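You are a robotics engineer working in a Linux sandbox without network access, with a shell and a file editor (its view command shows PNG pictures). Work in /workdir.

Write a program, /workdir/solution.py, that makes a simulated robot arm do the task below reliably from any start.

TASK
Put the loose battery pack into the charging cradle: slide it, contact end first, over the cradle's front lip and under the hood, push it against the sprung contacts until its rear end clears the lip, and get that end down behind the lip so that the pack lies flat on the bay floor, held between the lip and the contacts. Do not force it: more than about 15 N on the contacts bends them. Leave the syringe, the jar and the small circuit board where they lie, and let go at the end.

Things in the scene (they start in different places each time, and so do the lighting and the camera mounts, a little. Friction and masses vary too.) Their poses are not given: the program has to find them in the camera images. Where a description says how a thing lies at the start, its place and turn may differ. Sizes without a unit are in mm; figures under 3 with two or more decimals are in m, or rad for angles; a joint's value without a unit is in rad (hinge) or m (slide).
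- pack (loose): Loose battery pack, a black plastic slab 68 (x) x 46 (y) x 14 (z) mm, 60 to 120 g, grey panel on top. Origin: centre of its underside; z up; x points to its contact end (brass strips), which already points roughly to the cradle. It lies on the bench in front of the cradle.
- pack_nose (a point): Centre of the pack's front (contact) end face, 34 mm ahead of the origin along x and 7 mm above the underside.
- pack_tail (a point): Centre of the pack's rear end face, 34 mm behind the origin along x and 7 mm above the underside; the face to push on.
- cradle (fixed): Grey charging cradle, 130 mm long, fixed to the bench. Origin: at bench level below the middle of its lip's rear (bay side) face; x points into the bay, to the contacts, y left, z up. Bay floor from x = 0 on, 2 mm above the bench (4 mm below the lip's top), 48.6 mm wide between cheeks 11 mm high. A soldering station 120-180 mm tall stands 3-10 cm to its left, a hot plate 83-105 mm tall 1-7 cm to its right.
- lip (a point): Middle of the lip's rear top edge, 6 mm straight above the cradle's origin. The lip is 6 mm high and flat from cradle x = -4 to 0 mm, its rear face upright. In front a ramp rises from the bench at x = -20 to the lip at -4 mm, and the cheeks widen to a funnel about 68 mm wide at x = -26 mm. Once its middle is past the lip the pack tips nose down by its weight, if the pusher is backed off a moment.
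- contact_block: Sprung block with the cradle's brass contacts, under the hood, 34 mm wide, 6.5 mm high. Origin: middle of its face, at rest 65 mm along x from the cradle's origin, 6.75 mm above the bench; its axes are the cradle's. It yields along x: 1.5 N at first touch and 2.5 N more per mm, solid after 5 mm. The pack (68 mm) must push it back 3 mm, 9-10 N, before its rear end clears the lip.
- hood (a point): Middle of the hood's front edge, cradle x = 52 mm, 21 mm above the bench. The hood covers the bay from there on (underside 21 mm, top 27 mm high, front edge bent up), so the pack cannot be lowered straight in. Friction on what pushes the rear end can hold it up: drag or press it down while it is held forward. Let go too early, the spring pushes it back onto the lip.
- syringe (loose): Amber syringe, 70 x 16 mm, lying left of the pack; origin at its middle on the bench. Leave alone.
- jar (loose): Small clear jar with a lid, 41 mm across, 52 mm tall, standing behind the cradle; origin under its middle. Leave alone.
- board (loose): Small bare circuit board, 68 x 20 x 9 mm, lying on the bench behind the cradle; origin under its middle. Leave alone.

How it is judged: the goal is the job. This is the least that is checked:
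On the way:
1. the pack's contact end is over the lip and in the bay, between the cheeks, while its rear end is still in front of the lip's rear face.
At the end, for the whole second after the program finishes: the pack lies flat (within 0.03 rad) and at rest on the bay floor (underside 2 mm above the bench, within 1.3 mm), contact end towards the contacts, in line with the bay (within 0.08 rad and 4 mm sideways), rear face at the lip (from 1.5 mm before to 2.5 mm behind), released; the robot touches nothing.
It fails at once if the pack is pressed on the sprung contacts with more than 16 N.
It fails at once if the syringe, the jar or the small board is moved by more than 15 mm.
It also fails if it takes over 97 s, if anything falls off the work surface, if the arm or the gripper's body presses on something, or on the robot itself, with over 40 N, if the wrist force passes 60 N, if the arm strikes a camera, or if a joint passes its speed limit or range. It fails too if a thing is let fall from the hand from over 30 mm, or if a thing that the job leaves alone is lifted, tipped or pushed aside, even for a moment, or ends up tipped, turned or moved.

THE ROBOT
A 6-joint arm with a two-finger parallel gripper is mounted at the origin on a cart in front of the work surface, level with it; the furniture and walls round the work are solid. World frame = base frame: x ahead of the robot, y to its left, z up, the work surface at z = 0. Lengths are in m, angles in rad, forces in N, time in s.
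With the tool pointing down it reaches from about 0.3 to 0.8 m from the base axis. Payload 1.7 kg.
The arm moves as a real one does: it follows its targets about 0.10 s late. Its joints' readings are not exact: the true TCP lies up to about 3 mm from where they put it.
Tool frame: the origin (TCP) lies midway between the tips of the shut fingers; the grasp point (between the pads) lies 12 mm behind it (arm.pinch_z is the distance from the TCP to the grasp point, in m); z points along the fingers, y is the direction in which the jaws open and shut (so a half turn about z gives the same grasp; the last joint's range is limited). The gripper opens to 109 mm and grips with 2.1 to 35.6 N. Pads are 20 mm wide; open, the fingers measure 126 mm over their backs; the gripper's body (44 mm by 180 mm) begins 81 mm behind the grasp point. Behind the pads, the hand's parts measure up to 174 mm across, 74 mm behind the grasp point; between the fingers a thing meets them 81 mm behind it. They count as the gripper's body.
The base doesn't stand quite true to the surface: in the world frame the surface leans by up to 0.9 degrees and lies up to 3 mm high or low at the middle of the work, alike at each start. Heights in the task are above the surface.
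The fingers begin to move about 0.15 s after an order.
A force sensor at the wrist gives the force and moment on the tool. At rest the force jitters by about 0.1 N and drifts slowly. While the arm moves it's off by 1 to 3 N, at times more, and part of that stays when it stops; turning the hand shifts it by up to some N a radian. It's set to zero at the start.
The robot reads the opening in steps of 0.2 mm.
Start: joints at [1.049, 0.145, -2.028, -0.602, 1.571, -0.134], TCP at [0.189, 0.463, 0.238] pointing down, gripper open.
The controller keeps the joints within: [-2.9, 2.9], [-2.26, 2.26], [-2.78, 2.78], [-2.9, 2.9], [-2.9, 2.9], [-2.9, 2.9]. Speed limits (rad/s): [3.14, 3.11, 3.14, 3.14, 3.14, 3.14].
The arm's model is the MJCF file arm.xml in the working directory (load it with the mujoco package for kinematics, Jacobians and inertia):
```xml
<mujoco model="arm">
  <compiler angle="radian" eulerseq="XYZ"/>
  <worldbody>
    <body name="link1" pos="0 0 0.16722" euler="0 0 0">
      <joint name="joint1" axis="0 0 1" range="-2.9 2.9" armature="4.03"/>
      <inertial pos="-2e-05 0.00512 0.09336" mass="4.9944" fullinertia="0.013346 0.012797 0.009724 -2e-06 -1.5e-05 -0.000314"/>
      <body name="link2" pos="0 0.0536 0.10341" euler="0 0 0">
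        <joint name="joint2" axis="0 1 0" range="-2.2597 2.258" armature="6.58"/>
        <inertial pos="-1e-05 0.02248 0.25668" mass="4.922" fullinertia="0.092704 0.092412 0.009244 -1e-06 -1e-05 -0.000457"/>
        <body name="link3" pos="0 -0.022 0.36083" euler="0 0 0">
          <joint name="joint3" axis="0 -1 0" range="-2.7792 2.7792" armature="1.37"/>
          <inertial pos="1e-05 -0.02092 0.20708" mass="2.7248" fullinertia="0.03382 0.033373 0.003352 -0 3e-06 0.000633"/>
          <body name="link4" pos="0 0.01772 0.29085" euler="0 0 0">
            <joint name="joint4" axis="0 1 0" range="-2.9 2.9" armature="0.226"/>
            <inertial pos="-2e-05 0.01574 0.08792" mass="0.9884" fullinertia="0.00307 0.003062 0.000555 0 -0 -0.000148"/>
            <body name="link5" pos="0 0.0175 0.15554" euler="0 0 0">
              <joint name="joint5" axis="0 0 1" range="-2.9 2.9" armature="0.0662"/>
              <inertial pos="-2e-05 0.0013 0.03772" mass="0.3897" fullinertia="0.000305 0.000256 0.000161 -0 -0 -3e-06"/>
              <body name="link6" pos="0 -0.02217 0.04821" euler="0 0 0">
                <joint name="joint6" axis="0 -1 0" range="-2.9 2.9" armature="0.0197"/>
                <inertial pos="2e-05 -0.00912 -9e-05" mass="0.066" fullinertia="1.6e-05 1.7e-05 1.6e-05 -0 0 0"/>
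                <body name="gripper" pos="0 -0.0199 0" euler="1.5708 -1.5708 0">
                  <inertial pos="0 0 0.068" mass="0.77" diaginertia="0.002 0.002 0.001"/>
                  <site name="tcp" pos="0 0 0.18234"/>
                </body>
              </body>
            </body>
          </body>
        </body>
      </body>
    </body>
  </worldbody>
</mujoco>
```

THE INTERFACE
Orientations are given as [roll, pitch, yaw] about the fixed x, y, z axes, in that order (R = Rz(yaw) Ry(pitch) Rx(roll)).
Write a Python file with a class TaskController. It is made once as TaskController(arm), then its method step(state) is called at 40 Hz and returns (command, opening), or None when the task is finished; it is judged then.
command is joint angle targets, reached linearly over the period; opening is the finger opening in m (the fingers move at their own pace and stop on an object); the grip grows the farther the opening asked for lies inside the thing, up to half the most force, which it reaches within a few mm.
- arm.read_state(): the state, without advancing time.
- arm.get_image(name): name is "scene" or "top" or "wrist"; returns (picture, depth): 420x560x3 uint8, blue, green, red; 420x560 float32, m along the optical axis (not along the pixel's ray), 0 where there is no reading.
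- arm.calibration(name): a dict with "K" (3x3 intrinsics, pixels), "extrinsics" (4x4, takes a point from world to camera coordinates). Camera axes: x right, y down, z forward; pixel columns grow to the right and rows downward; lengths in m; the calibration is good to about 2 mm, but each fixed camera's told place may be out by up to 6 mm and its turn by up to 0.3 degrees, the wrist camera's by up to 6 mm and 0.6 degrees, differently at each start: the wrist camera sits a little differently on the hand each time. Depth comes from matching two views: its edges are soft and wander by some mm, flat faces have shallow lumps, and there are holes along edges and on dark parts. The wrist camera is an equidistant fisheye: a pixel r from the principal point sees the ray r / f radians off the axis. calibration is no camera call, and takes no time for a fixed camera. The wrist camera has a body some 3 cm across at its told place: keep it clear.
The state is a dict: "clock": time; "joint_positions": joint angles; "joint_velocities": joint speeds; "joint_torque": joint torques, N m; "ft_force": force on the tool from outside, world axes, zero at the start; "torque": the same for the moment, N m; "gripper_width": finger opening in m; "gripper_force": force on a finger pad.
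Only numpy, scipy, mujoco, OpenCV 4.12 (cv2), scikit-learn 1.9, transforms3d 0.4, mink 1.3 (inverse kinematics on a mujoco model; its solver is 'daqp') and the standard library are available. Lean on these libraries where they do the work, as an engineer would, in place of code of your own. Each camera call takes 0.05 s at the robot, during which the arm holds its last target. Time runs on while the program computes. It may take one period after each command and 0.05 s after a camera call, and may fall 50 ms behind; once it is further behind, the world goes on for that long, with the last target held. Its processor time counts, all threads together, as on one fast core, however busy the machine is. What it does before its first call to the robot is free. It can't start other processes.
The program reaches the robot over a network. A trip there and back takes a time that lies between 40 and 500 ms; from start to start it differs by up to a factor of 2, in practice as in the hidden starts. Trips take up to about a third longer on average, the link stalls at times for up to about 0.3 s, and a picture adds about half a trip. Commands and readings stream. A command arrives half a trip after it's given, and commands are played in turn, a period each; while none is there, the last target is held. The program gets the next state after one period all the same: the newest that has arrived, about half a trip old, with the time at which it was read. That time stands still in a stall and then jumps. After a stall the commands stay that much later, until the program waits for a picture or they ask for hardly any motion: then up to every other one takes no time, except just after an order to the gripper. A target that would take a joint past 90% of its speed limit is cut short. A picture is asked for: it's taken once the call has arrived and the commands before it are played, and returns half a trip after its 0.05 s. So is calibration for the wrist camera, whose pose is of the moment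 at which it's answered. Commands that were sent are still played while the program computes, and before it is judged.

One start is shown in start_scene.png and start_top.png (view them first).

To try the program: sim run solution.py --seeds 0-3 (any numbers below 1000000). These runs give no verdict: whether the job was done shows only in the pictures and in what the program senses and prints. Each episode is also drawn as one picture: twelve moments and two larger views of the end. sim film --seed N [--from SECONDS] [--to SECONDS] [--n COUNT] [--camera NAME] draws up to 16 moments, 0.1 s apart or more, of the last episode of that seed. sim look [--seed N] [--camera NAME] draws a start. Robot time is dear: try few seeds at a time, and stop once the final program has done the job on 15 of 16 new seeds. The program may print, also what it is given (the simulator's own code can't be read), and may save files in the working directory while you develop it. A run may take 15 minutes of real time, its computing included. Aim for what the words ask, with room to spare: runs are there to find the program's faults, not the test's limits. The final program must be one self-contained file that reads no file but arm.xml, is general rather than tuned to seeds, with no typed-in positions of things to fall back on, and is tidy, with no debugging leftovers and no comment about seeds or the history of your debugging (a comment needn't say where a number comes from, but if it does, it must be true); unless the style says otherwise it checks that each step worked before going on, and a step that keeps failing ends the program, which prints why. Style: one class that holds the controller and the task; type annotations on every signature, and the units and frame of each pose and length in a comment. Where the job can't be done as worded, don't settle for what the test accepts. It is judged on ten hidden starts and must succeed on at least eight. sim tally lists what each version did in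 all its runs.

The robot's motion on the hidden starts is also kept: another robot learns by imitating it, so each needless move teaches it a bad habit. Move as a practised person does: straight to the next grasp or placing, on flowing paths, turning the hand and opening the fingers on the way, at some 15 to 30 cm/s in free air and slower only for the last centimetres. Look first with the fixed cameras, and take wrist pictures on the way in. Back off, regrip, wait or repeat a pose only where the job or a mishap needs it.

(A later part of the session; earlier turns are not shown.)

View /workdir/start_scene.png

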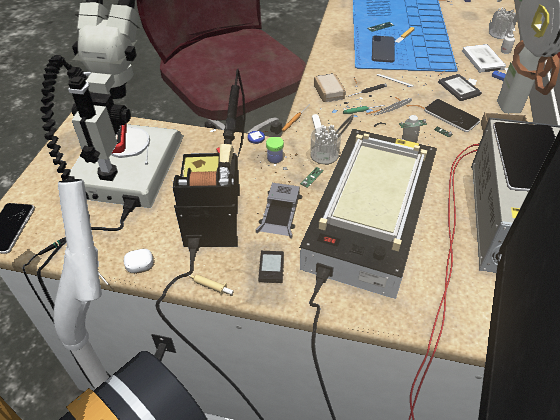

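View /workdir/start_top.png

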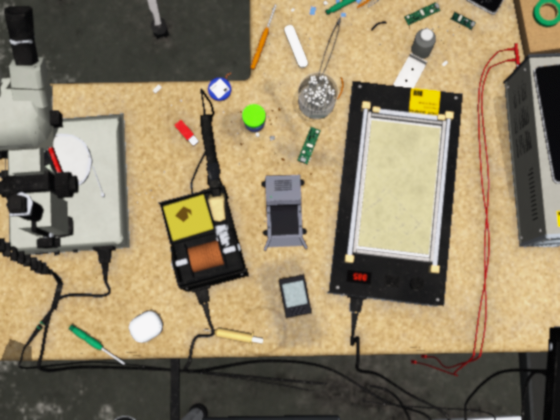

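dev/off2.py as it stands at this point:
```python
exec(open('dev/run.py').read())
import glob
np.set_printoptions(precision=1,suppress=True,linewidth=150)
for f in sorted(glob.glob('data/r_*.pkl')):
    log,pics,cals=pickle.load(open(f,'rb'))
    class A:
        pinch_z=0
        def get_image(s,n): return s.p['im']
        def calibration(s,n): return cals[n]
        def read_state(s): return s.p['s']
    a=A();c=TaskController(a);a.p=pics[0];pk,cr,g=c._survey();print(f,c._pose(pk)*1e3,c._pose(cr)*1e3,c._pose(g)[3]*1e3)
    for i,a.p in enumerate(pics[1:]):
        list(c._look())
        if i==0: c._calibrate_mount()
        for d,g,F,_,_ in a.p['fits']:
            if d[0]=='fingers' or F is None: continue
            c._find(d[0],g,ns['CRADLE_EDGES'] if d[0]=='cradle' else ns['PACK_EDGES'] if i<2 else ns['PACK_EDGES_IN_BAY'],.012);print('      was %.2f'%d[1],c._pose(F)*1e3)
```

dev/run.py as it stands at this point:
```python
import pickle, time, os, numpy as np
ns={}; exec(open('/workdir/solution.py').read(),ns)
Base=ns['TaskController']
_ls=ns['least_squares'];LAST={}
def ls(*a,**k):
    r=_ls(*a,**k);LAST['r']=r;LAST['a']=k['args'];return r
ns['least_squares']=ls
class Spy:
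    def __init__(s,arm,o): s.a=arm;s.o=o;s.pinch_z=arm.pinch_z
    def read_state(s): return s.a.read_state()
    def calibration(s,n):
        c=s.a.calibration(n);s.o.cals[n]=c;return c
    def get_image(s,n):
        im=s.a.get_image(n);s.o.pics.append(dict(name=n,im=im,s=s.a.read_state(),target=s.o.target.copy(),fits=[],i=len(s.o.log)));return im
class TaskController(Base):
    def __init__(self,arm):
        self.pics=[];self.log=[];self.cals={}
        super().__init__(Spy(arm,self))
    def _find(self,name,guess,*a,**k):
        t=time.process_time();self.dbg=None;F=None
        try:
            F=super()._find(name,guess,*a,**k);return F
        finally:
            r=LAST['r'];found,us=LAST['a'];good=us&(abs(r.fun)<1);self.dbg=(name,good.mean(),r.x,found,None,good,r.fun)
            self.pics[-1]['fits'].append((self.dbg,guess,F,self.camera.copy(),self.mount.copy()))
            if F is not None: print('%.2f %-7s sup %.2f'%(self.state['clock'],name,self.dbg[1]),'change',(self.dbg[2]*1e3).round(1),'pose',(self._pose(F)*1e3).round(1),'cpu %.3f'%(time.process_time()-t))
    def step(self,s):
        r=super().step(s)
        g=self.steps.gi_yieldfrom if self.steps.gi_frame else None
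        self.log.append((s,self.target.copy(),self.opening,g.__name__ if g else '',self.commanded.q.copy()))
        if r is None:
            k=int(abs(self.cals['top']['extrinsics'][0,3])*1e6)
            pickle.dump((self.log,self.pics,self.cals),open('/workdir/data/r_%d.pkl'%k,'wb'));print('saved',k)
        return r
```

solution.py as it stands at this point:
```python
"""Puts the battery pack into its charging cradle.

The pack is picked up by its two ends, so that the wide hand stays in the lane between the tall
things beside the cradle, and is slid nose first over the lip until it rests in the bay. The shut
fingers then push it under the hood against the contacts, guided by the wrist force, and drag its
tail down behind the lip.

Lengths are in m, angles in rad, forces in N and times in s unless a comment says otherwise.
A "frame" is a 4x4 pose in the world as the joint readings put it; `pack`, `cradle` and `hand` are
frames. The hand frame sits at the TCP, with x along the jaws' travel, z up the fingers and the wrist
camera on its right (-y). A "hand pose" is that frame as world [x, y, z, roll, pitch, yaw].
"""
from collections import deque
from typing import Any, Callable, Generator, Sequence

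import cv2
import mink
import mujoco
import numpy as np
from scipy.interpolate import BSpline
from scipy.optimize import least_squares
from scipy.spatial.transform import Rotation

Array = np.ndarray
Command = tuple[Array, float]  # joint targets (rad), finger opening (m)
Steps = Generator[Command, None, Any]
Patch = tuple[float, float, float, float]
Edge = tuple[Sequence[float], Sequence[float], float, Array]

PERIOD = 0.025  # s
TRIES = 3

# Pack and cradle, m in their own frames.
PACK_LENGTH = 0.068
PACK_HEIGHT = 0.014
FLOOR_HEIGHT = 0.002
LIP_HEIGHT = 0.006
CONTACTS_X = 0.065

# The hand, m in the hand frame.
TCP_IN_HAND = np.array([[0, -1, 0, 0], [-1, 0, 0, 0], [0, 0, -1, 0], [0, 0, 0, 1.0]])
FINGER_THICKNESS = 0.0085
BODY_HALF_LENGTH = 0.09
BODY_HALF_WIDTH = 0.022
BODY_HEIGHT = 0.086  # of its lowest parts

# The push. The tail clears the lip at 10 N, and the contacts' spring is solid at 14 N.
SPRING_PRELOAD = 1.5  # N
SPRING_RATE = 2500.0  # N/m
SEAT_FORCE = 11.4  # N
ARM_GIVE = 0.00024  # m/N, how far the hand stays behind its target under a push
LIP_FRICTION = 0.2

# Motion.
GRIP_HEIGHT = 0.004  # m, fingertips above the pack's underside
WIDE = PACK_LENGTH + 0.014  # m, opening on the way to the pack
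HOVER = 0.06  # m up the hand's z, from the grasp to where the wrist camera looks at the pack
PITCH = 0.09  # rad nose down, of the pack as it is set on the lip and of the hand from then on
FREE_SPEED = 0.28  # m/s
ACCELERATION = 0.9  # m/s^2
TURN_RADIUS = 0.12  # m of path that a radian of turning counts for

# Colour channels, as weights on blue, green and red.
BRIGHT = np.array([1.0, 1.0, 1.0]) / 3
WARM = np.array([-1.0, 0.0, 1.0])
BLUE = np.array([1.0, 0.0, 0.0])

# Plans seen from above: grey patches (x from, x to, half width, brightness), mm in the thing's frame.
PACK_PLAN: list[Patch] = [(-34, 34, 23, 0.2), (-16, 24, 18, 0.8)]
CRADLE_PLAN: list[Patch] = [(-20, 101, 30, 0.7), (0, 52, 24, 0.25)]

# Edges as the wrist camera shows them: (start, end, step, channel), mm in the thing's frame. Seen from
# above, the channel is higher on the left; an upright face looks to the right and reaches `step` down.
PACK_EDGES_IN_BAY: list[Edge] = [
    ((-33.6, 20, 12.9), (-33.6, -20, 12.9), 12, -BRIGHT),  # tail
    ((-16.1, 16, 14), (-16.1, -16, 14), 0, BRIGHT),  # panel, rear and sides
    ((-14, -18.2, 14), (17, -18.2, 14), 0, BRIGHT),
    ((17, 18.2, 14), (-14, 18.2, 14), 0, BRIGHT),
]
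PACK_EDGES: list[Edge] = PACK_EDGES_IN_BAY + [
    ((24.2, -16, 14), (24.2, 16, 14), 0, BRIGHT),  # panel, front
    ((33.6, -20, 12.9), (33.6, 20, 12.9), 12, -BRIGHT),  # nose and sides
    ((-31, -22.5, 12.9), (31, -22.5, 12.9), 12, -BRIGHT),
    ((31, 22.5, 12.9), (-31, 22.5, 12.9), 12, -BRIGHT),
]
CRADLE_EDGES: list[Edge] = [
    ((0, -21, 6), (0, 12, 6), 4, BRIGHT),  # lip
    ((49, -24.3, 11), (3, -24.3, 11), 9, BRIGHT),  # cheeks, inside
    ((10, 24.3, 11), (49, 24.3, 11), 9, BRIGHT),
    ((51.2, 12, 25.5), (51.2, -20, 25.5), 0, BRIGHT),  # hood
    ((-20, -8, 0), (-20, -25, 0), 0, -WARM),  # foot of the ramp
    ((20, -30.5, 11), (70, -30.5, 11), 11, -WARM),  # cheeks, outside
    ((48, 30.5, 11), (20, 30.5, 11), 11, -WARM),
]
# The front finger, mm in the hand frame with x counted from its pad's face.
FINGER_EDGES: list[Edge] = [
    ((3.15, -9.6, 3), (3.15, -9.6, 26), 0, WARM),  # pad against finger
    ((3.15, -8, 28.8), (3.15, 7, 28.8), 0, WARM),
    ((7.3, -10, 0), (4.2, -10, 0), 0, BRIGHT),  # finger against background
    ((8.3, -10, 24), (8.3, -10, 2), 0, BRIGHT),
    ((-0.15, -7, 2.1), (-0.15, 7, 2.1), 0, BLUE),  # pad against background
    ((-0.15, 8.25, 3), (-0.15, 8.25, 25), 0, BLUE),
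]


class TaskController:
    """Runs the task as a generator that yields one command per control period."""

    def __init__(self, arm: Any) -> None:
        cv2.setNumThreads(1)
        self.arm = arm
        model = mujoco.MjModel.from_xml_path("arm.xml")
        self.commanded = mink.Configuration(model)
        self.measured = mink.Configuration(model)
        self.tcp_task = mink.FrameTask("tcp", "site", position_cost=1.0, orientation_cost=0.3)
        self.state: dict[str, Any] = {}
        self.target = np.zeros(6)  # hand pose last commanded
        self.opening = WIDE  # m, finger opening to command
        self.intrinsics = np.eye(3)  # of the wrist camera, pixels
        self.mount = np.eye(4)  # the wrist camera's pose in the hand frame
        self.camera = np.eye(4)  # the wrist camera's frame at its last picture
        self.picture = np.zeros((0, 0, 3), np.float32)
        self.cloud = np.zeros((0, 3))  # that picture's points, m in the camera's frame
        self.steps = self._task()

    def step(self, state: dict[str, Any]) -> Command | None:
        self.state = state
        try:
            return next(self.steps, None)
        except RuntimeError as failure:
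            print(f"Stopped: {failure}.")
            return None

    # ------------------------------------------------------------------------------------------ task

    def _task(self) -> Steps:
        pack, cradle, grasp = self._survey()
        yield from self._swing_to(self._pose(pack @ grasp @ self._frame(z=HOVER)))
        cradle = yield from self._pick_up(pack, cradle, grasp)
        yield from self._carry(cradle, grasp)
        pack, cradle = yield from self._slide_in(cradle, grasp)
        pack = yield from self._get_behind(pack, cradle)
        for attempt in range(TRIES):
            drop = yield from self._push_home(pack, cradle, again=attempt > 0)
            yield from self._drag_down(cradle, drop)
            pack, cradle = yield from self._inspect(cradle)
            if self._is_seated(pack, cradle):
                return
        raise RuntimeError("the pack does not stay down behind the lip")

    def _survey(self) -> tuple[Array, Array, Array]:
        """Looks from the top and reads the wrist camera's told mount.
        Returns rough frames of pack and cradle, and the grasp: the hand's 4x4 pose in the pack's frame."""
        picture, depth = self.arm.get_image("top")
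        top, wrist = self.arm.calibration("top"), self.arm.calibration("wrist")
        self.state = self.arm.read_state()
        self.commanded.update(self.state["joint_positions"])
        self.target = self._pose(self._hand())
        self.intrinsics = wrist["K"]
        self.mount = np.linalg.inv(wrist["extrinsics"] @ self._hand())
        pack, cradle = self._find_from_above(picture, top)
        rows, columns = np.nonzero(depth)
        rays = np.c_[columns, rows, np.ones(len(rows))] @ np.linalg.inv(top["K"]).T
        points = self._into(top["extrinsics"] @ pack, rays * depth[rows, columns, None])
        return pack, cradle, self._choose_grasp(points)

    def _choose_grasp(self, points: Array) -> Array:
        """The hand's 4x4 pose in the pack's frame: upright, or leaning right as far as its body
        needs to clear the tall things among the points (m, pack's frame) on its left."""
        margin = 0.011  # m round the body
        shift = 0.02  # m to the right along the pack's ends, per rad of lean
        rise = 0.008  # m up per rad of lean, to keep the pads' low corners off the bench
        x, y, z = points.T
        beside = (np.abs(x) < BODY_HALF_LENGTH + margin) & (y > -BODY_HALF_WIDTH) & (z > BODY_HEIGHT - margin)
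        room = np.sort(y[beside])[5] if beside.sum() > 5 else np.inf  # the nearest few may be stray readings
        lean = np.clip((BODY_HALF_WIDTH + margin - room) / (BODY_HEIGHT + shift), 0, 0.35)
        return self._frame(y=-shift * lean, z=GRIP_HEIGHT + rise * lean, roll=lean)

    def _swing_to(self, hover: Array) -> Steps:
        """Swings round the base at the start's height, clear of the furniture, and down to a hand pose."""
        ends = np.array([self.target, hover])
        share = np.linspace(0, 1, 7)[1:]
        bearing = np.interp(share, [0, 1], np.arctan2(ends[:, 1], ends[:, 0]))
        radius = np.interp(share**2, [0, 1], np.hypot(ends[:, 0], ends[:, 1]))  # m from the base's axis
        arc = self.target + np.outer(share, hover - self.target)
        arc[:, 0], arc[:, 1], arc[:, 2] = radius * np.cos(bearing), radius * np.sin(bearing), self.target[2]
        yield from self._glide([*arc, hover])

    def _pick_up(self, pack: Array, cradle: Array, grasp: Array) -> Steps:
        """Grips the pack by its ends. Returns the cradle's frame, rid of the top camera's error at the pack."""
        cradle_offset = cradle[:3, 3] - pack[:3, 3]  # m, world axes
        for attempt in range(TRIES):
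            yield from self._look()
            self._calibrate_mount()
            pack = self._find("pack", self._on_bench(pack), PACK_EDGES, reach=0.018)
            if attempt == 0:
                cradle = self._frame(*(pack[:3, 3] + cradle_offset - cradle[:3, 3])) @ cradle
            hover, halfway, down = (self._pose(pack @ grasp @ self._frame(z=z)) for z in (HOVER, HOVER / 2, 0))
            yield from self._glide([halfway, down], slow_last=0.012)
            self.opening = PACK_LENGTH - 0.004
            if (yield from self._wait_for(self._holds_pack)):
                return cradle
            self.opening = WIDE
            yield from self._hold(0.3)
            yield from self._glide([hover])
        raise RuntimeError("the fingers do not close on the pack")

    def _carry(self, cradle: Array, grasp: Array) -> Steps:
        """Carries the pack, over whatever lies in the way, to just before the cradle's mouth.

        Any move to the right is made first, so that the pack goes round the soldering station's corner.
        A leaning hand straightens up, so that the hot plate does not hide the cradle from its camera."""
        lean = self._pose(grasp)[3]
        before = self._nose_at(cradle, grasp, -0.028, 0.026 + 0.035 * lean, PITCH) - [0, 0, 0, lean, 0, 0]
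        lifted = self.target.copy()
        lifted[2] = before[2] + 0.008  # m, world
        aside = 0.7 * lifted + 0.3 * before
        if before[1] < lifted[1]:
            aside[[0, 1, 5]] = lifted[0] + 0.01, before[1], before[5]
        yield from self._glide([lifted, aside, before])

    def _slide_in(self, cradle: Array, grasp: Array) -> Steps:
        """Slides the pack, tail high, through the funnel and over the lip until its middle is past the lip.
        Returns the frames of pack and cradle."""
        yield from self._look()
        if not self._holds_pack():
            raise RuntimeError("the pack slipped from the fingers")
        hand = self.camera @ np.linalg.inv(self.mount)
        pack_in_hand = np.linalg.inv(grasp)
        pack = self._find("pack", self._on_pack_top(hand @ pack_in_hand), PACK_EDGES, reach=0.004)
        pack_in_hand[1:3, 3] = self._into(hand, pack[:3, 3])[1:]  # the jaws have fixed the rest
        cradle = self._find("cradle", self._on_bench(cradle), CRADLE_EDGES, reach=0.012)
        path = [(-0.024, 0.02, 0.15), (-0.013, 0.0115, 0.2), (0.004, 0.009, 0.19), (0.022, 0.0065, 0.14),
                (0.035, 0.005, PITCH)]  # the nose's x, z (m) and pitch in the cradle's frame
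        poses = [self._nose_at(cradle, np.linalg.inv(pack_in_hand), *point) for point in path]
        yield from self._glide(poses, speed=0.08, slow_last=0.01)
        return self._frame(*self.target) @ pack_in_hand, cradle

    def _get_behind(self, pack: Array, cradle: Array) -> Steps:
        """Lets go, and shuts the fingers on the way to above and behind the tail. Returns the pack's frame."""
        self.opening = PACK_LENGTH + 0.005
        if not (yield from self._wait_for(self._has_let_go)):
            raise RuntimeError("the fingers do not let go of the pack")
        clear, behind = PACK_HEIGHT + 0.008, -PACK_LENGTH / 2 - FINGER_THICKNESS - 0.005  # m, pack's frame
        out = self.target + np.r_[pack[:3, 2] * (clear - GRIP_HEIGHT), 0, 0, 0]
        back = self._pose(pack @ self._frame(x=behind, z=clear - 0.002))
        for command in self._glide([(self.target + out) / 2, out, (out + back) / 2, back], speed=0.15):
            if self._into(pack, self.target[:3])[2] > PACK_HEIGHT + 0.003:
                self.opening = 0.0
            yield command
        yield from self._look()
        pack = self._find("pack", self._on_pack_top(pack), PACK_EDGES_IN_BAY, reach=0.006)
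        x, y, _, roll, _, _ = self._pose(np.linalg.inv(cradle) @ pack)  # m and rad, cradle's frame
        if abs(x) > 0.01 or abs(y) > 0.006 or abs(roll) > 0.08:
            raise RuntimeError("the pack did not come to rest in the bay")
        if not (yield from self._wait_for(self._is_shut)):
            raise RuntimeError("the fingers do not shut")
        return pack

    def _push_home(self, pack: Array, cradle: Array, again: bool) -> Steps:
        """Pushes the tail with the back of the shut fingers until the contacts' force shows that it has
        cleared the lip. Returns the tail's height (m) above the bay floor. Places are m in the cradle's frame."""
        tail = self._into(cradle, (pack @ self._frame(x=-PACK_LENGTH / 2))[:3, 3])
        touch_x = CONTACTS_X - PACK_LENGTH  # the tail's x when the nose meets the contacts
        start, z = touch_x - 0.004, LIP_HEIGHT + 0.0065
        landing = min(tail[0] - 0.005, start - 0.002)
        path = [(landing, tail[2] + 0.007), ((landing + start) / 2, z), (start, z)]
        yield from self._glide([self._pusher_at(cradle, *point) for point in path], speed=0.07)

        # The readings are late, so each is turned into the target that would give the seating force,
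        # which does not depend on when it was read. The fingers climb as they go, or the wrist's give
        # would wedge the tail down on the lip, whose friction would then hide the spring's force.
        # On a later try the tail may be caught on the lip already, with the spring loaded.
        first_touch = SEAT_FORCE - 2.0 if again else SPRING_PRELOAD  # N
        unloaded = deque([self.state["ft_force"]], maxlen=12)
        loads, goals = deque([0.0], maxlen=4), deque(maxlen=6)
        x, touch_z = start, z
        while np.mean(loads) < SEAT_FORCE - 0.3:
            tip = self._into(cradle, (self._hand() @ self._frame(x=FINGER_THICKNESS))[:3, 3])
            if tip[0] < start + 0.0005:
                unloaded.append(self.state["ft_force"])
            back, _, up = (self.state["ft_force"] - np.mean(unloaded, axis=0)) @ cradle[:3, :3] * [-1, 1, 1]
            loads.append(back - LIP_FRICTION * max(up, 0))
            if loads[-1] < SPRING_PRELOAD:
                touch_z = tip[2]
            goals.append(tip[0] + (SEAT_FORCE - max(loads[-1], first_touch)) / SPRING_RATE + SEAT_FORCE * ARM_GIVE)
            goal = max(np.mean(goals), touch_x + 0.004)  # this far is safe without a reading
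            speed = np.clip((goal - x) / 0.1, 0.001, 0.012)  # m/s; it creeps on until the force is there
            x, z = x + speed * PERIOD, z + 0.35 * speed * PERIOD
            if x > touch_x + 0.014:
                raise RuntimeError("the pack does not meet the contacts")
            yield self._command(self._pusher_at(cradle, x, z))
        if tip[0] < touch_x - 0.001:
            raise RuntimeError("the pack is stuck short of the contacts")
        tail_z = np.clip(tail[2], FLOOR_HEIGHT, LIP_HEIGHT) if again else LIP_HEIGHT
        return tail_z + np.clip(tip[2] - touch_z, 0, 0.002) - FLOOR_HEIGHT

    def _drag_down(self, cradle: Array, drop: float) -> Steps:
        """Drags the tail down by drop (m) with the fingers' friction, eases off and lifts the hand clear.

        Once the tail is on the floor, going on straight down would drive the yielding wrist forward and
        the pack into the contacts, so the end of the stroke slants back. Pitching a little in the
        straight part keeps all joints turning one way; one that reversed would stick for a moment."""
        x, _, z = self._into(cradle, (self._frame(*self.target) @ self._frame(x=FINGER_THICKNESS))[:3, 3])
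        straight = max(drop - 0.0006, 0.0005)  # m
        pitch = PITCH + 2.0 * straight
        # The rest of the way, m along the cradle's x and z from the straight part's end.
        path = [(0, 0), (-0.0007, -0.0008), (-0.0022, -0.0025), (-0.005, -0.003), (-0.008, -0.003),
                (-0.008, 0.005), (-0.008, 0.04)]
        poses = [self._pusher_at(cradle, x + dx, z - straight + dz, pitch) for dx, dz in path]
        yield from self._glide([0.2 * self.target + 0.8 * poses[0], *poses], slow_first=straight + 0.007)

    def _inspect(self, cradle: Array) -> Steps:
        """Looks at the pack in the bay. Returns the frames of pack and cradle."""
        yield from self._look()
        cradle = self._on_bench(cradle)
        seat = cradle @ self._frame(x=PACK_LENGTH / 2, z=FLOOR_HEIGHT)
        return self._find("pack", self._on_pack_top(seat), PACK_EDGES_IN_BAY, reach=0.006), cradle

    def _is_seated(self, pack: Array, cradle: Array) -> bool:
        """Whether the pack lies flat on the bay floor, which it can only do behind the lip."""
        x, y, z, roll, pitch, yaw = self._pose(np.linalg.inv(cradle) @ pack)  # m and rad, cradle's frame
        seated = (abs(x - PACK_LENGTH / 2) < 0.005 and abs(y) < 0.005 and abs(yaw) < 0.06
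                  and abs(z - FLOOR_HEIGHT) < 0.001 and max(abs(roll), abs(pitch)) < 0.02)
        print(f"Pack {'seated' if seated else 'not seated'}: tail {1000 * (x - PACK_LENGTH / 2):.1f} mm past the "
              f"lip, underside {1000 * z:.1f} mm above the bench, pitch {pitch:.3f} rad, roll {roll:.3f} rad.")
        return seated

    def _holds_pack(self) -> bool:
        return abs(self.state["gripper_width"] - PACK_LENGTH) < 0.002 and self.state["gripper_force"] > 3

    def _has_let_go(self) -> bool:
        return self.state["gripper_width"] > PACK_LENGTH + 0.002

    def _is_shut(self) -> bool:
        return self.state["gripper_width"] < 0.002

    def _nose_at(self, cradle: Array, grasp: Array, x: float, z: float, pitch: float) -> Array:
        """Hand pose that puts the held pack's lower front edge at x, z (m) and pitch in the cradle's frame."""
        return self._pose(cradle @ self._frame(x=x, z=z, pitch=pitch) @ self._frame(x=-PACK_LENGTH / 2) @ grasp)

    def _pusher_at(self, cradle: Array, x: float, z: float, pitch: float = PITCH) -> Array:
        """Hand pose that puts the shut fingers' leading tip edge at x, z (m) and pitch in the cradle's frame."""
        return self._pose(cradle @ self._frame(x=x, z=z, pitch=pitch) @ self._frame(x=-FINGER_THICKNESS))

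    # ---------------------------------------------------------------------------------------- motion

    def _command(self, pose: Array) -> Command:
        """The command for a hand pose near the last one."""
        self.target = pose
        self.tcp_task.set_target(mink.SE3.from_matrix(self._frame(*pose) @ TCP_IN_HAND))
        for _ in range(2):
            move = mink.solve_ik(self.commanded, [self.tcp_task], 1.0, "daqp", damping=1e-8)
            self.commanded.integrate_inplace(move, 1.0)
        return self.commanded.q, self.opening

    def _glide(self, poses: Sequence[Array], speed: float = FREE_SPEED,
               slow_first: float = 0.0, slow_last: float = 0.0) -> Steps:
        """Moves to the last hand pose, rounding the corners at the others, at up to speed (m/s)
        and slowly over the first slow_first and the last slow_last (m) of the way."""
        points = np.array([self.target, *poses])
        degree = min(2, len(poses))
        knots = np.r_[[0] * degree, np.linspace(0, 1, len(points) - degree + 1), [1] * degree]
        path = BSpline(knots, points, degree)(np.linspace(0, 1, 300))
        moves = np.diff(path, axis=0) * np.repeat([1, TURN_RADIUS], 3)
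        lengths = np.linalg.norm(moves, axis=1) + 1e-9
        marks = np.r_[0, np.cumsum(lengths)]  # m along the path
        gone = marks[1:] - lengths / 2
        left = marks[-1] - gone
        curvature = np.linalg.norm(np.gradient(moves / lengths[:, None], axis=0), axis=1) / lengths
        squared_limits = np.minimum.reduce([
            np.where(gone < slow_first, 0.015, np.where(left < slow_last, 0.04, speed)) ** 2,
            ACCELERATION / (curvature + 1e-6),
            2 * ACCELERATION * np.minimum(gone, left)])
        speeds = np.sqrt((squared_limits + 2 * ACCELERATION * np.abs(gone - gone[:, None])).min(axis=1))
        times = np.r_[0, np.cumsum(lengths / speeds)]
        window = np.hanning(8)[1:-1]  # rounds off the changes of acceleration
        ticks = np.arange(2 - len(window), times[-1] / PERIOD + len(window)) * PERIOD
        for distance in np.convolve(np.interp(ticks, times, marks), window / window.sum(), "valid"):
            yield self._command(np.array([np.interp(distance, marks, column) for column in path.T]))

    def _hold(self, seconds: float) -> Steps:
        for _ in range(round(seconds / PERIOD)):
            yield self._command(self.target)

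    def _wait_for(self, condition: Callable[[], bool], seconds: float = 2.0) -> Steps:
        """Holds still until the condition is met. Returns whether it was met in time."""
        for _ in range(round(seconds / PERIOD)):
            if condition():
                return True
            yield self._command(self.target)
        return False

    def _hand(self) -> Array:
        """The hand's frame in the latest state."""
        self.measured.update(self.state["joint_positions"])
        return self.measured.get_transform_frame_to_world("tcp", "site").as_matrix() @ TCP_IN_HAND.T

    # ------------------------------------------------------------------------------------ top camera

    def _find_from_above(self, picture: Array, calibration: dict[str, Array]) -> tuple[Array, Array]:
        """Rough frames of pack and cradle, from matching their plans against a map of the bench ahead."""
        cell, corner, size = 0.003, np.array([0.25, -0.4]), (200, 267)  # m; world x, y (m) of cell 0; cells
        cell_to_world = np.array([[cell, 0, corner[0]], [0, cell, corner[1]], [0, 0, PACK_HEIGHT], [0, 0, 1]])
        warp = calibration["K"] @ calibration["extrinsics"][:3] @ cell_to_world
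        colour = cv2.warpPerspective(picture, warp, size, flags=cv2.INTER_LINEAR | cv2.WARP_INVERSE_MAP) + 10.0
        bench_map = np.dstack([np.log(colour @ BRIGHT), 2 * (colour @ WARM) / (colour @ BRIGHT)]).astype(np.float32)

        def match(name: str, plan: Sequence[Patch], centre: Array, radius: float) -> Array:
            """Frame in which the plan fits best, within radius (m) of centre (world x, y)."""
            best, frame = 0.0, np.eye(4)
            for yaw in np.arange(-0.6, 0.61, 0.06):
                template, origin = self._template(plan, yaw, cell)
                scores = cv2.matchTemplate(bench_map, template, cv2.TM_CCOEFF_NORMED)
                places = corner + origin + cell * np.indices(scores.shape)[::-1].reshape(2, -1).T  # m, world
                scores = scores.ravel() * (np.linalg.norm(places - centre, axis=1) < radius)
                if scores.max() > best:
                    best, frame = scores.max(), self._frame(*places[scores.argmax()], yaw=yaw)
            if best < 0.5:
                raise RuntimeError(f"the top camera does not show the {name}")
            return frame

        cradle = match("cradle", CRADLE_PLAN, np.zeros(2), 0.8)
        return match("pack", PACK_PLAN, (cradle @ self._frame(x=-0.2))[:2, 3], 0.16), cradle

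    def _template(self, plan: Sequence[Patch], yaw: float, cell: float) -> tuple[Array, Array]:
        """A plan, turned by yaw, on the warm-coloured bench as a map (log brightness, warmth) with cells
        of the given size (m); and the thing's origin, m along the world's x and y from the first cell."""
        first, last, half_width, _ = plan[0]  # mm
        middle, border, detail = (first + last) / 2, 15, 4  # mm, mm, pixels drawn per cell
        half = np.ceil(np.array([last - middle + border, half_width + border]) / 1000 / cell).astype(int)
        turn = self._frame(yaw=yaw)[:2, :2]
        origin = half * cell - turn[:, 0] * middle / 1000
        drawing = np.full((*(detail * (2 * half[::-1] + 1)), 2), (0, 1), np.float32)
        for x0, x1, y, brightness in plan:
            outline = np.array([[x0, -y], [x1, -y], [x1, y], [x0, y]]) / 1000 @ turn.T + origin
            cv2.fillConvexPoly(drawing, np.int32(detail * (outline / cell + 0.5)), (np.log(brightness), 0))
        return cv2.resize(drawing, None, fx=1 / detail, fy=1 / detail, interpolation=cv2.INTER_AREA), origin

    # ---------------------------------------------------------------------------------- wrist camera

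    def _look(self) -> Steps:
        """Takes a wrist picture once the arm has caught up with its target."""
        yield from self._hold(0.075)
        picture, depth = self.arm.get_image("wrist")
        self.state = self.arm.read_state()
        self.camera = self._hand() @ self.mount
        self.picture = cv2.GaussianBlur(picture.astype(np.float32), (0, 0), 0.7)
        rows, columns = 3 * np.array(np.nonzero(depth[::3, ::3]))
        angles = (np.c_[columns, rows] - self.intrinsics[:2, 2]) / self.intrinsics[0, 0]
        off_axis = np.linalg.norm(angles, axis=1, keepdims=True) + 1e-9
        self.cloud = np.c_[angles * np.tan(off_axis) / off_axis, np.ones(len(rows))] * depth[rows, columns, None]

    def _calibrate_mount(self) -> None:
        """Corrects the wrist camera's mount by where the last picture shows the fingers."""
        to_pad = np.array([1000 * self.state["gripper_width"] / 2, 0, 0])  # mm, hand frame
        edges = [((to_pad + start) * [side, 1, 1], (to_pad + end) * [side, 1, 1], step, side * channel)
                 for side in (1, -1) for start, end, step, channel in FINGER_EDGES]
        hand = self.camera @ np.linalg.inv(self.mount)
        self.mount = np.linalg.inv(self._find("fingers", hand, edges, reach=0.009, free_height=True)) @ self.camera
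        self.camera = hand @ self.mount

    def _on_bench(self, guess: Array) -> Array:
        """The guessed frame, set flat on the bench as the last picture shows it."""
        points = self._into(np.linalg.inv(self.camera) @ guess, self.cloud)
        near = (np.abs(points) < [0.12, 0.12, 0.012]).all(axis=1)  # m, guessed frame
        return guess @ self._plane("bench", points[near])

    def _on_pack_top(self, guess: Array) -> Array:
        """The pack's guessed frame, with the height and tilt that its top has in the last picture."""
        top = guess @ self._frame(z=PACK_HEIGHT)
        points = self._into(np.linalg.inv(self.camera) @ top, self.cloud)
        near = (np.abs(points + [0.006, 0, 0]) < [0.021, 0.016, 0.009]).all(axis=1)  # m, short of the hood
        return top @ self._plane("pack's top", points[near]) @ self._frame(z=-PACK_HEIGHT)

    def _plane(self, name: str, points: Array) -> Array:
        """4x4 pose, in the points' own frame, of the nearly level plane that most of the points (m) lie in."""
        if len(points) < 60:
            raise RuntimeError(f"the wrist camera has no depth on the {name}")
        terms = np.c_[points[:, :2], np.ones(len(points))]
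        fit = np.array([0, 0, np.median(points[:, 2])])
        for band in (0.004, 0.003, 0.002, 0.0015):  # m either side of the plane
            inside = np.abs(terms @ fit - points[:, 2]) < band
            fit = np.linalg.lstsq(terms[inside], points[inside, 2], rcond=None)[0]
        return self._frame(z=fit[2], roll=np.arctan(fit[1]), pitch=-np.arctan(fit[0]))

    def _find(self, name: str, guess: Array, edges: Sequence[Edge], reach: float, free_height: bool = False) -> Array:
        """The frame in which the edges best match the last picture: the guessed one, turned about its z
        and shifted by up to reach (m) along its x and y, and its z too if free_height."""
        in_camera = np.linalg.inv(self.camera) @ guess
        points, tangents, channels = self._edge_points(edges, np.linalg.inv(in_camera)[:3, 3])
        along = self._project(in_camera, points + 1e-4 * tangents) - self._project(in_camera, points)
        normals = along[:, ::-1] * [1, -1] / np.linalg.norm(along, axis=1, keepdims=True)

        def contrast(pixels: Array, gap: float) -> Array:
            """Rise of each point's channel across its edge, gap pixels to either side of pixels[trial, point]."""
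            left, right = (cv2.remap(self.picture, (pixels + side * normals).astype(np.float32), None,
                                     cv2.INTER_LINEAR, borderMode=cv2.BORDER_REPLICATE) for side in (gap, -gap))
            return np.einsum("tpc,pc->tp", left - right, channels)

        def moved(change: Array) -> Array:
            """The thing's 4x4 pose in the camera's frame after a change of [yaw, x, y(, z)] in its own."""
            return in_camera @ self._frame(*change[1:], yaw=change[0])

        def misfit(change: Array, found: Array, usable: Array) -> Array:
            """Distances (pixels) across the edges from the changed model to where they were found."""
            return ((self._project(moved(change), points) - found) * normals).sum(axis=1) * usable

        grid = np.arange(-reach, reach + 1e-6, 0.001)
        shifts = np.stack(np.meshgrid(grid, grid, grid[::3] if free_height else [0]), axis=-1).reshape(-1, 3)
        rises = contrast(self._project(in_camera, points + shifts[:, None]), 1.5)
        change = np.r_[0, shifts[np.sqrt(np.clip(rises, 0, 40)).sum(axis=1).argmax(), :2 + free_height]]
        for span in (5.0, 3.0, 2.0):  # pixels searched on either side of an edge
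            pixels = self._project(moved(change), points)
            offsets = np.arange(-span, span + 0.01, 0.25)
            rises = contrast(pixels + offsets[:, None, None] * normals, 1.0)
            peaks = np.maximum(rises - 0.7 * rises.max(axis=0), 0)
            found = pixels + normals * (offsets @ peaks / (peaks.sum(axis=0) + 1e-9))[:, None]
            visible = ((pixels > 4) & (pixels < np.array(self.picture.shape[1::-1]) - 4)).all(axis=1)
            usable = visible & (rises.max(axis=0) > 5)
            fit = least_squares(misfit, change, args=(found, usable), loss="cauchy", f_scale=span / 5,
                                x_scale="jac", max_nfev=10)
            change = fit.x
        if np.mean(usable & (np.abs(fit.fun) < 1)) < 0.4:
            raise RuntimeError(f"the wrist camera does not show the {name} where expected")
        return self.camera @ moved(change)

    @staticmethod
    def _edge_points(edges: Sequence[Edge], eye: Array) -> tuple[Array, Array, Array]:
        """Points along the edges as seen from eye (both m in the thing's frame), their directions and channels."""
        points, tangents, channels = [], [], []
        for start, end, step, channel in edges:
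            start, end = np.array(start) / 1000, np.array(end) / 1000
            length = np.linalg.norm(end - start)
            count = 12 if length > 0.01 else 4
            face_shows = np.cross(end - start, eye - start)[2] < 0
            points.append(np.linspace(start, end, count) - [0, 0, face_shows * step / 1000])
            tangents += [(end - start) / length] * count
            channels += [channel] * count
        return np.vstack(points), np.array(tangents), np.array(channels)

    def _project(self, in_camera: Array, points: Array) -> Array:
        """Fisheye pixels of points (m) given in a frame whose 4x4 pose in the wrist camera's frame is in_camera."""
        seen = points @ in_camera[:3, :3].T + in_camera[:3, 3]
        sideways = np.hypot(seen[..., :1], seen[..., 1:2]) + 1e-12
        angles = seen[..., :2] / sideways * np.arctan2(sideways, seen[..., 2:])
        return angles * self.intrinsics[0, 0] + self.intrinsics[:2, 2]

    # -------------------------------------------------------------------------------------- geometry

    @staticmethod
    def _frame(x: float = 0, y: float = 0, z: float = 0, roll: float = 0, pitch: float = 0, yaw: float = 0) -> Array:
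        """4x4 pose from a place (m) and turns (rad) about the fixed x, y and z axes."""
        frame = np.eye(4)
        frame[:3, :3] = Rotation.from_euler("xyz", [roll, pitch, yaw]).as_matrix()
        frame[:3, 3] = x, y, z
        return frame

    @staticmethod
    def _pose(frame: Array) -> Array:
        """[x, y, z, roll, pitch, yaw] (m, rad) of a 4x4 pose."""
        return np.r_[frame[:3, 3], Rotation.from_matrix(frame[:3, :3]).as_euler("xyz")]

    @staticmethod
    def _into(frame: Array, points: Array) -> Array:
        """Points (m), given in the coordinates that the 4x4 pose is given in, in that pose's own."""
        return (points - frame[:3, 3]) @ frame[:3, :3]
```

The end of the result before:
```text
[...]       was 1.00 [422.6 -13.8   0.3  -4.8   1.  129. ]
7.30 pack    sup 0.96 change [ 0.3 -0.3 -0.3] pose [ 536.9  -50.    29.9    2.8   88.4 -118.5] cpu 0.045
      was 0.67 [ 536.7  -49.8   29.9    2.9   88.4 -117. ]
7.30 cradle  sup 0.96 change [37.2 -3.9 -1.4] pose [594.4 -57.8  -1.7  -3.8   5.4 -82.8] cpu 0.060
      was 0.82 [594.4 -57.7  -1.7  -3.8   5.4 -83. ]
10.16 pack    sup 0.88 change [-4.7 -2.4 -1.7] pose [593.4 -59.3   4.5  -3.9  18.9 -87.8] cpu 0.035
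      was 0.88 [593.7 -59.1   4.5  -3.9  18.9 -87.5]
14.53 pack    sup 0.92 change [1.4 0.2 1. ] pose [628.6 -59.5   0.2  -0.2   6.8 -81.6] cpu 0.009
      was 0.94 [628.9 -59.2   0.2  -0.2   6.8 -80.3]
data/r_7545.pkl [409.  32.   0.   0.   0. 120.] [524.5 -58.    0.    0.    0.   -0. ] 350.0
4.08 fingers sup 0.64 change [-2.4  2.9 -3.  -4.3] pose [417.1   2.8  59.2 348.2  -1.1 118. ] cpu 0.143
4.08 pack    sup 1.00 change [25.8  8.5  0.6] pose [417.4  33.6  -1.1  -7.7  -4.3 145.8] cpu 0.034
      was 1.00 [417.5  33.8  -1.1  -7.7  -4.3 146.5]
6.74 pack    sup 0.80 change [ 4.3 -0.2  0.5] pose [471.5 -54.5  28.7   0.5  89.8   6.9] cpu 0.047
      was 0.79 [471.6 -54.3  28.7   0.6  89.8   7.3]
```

```bash
cd /workdir; python - <<'E'
s=open('solution.py').read()
def rep(a,b):
    global s
    assert s.count(a)==1,a
    s=s.replace(a,b)
rep('''        def misfit(change: Array, found: Array, usable: Array) -> Array:
            """Distances (pixels) across the edges from the changed model to where they were found."""
            return ((self._project(moved(change), points) - found) * normals).sum(axis=1) * usable
''','''        def misfit(nudge: Array, change: Array, found: Array, usable: Array) -> Array:
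            """Distances (pixels) across the edges from the model, changed and nudged, to where they were found."""
            return ((self._project(moved(change + nudge), points) - found) * normals).sum(axis=1) * usable
''')
rep('''            fit = least_squares(misfit, change, args=(found, usable), loss="cauchy", f_scale=span / 5,
                                x_scale="jac", max_nfev=10)
            change = fit.x
''','''            fit = least_squares(misfit, np.zeros_like(change), args=(change, found, usable), loss="cauchy",
                                f_scale=span / 5, x_scale=[0.03, 0.001, 0.001, 0.002][:len(change)], max_nfev=10)
            change = change + fit.x
''')
open('solution.py','w').write(s)
E
sed -i "s/found,us=LAST\['a'\]/ch,found,us=LAST['a']/; s/good.mean(),r.x,/good.mean(),r.x+ch,/" dev/run.py
python dev/off2.py | grep sup | awk '{printf "%s %s; ",$2,$4}'; echo
sim run dev/run.py --seeds 159,211,290 > /tmp/o; grep -v "sup " /tmp/o; python dev/summ.py /tmp/o
```

```text
fingers 0.99; pack 1.00; pack 1.00; cradle 0.96; pack 0.90; pack 0.96; fingers 0.64; pack 0.99; fingers 1.00; pack 1.00; pack 1.00; cradle 0.83; pack 0.92; pack 0.96; fingers 0.86; pack 1.00; pack 0.96; cradle 0.96; pack 0.88; pack 0.92; fingers 0.64; pack 1.00; pack 0.80; 
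seed 159: ran (16.4 s, 0.28 s of it while the program computed)
  peaks (forces smoothed over 0.04 s; joint_speed as a share of its limit): {'wrist_N': 13.93, 'joint_speed': 0.45}
  printed:
    Pack seated: tail 0.8 mm past the lip, underside 2.2 mm above the bench, pitch -0.005 rad, roll 0.011 rad.
    saved 7545
seed 211: ran (17.44 s, 0.29 s of it while the program computed)
  peaks (forces smoothed over 0.04 s; joint_speed as a share of its limit): {'wrist_N': 17.03, 'joint_speed': 0.41}
  printed:
    Pack seated: tail -1.1 mm past the lip, underside 2.0 mm above the bench, pitch -0.003 rad, roll 0.005 rad.
    saved 23990
seed 290: ran (15.69 s, 0.29 s of it while the program computed)
  peaks (forces smoothed over 0.04 s; joint_speed as a share of its limit): {'wrist_N': 15.0, 'joint_speed': 0.46}
  printed:
    Pack seated: tail 1.6 mm past the lip, underside 2.0 mm above the bench, pitch -0.005 rad, roll 0.003 rad.
    saved 29049
seed 159 drawn, picture: /workdir/pics/film_15_159.png
seed 211 drawn, picture: /workdir/pics/film_15_211.png
seed 290 drawn, picture: /workdir/pics/film_15_290.png
3 run
159 7545 T14.7 sup 0.64 1.00 0.99 0.88 0.85 0.94 swin [3 3 3] pick [1 1 2] carr [1 2 1] slid [2 2 9] get_ [2 2 2]
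    p3 [ -1.    0.2   5.8   5.2 121.4] touch [-2.2  0.  13.6] | top: d 4.7 Fx 13.6 Fz 1.4 2G 14.0 | drag dxmax 0.0 Fx max 13.8, at bottom Fx 13.5 dz 1.2 Fzmax 1.6 Fy 2.8 zmin 9.5
211 23990 T15.7 sup 0.59 0.97 1.00 0.90 0.90 0.96 swin [2 3 3] pick [1 1 2] carr [2 2 2] slid [1 1 1] get_ [2 1 2]
    p3 [ -1.4  -0.    4.5  -4.1 120.1] touch [-3.4 -0.2 14. ] | top: d 4.2 Fx 12.2 Fz 1.1 2G 12.6 | drag dxmax 0.0 Fx max 14.6, at bottom Fx 11.0 dz 3.8 Fzmax 10.5 Fy 2.7 zmin 8.2
290 29049 T13.9 sup 0.77 1.00 1.00 0.94 0.92 0.96 swin [3 2 4] pick [1 1 3] carr [2 2 2] slid [3 2 1] get_ [2 1 2]
    p3 [  0.5  -0.6   6.7   2.8 110.1] touch [-2.2 -0.1 14.2] | top: d 4.0 Fx 12.0 Fz 1.5 2G 12.1 | drag dxmax 0.0 Fx max 13.8, at bottom Fx 9.9 dz 4.0 Fzmax 8.4 Fy 2.4 zmin 8.6
```

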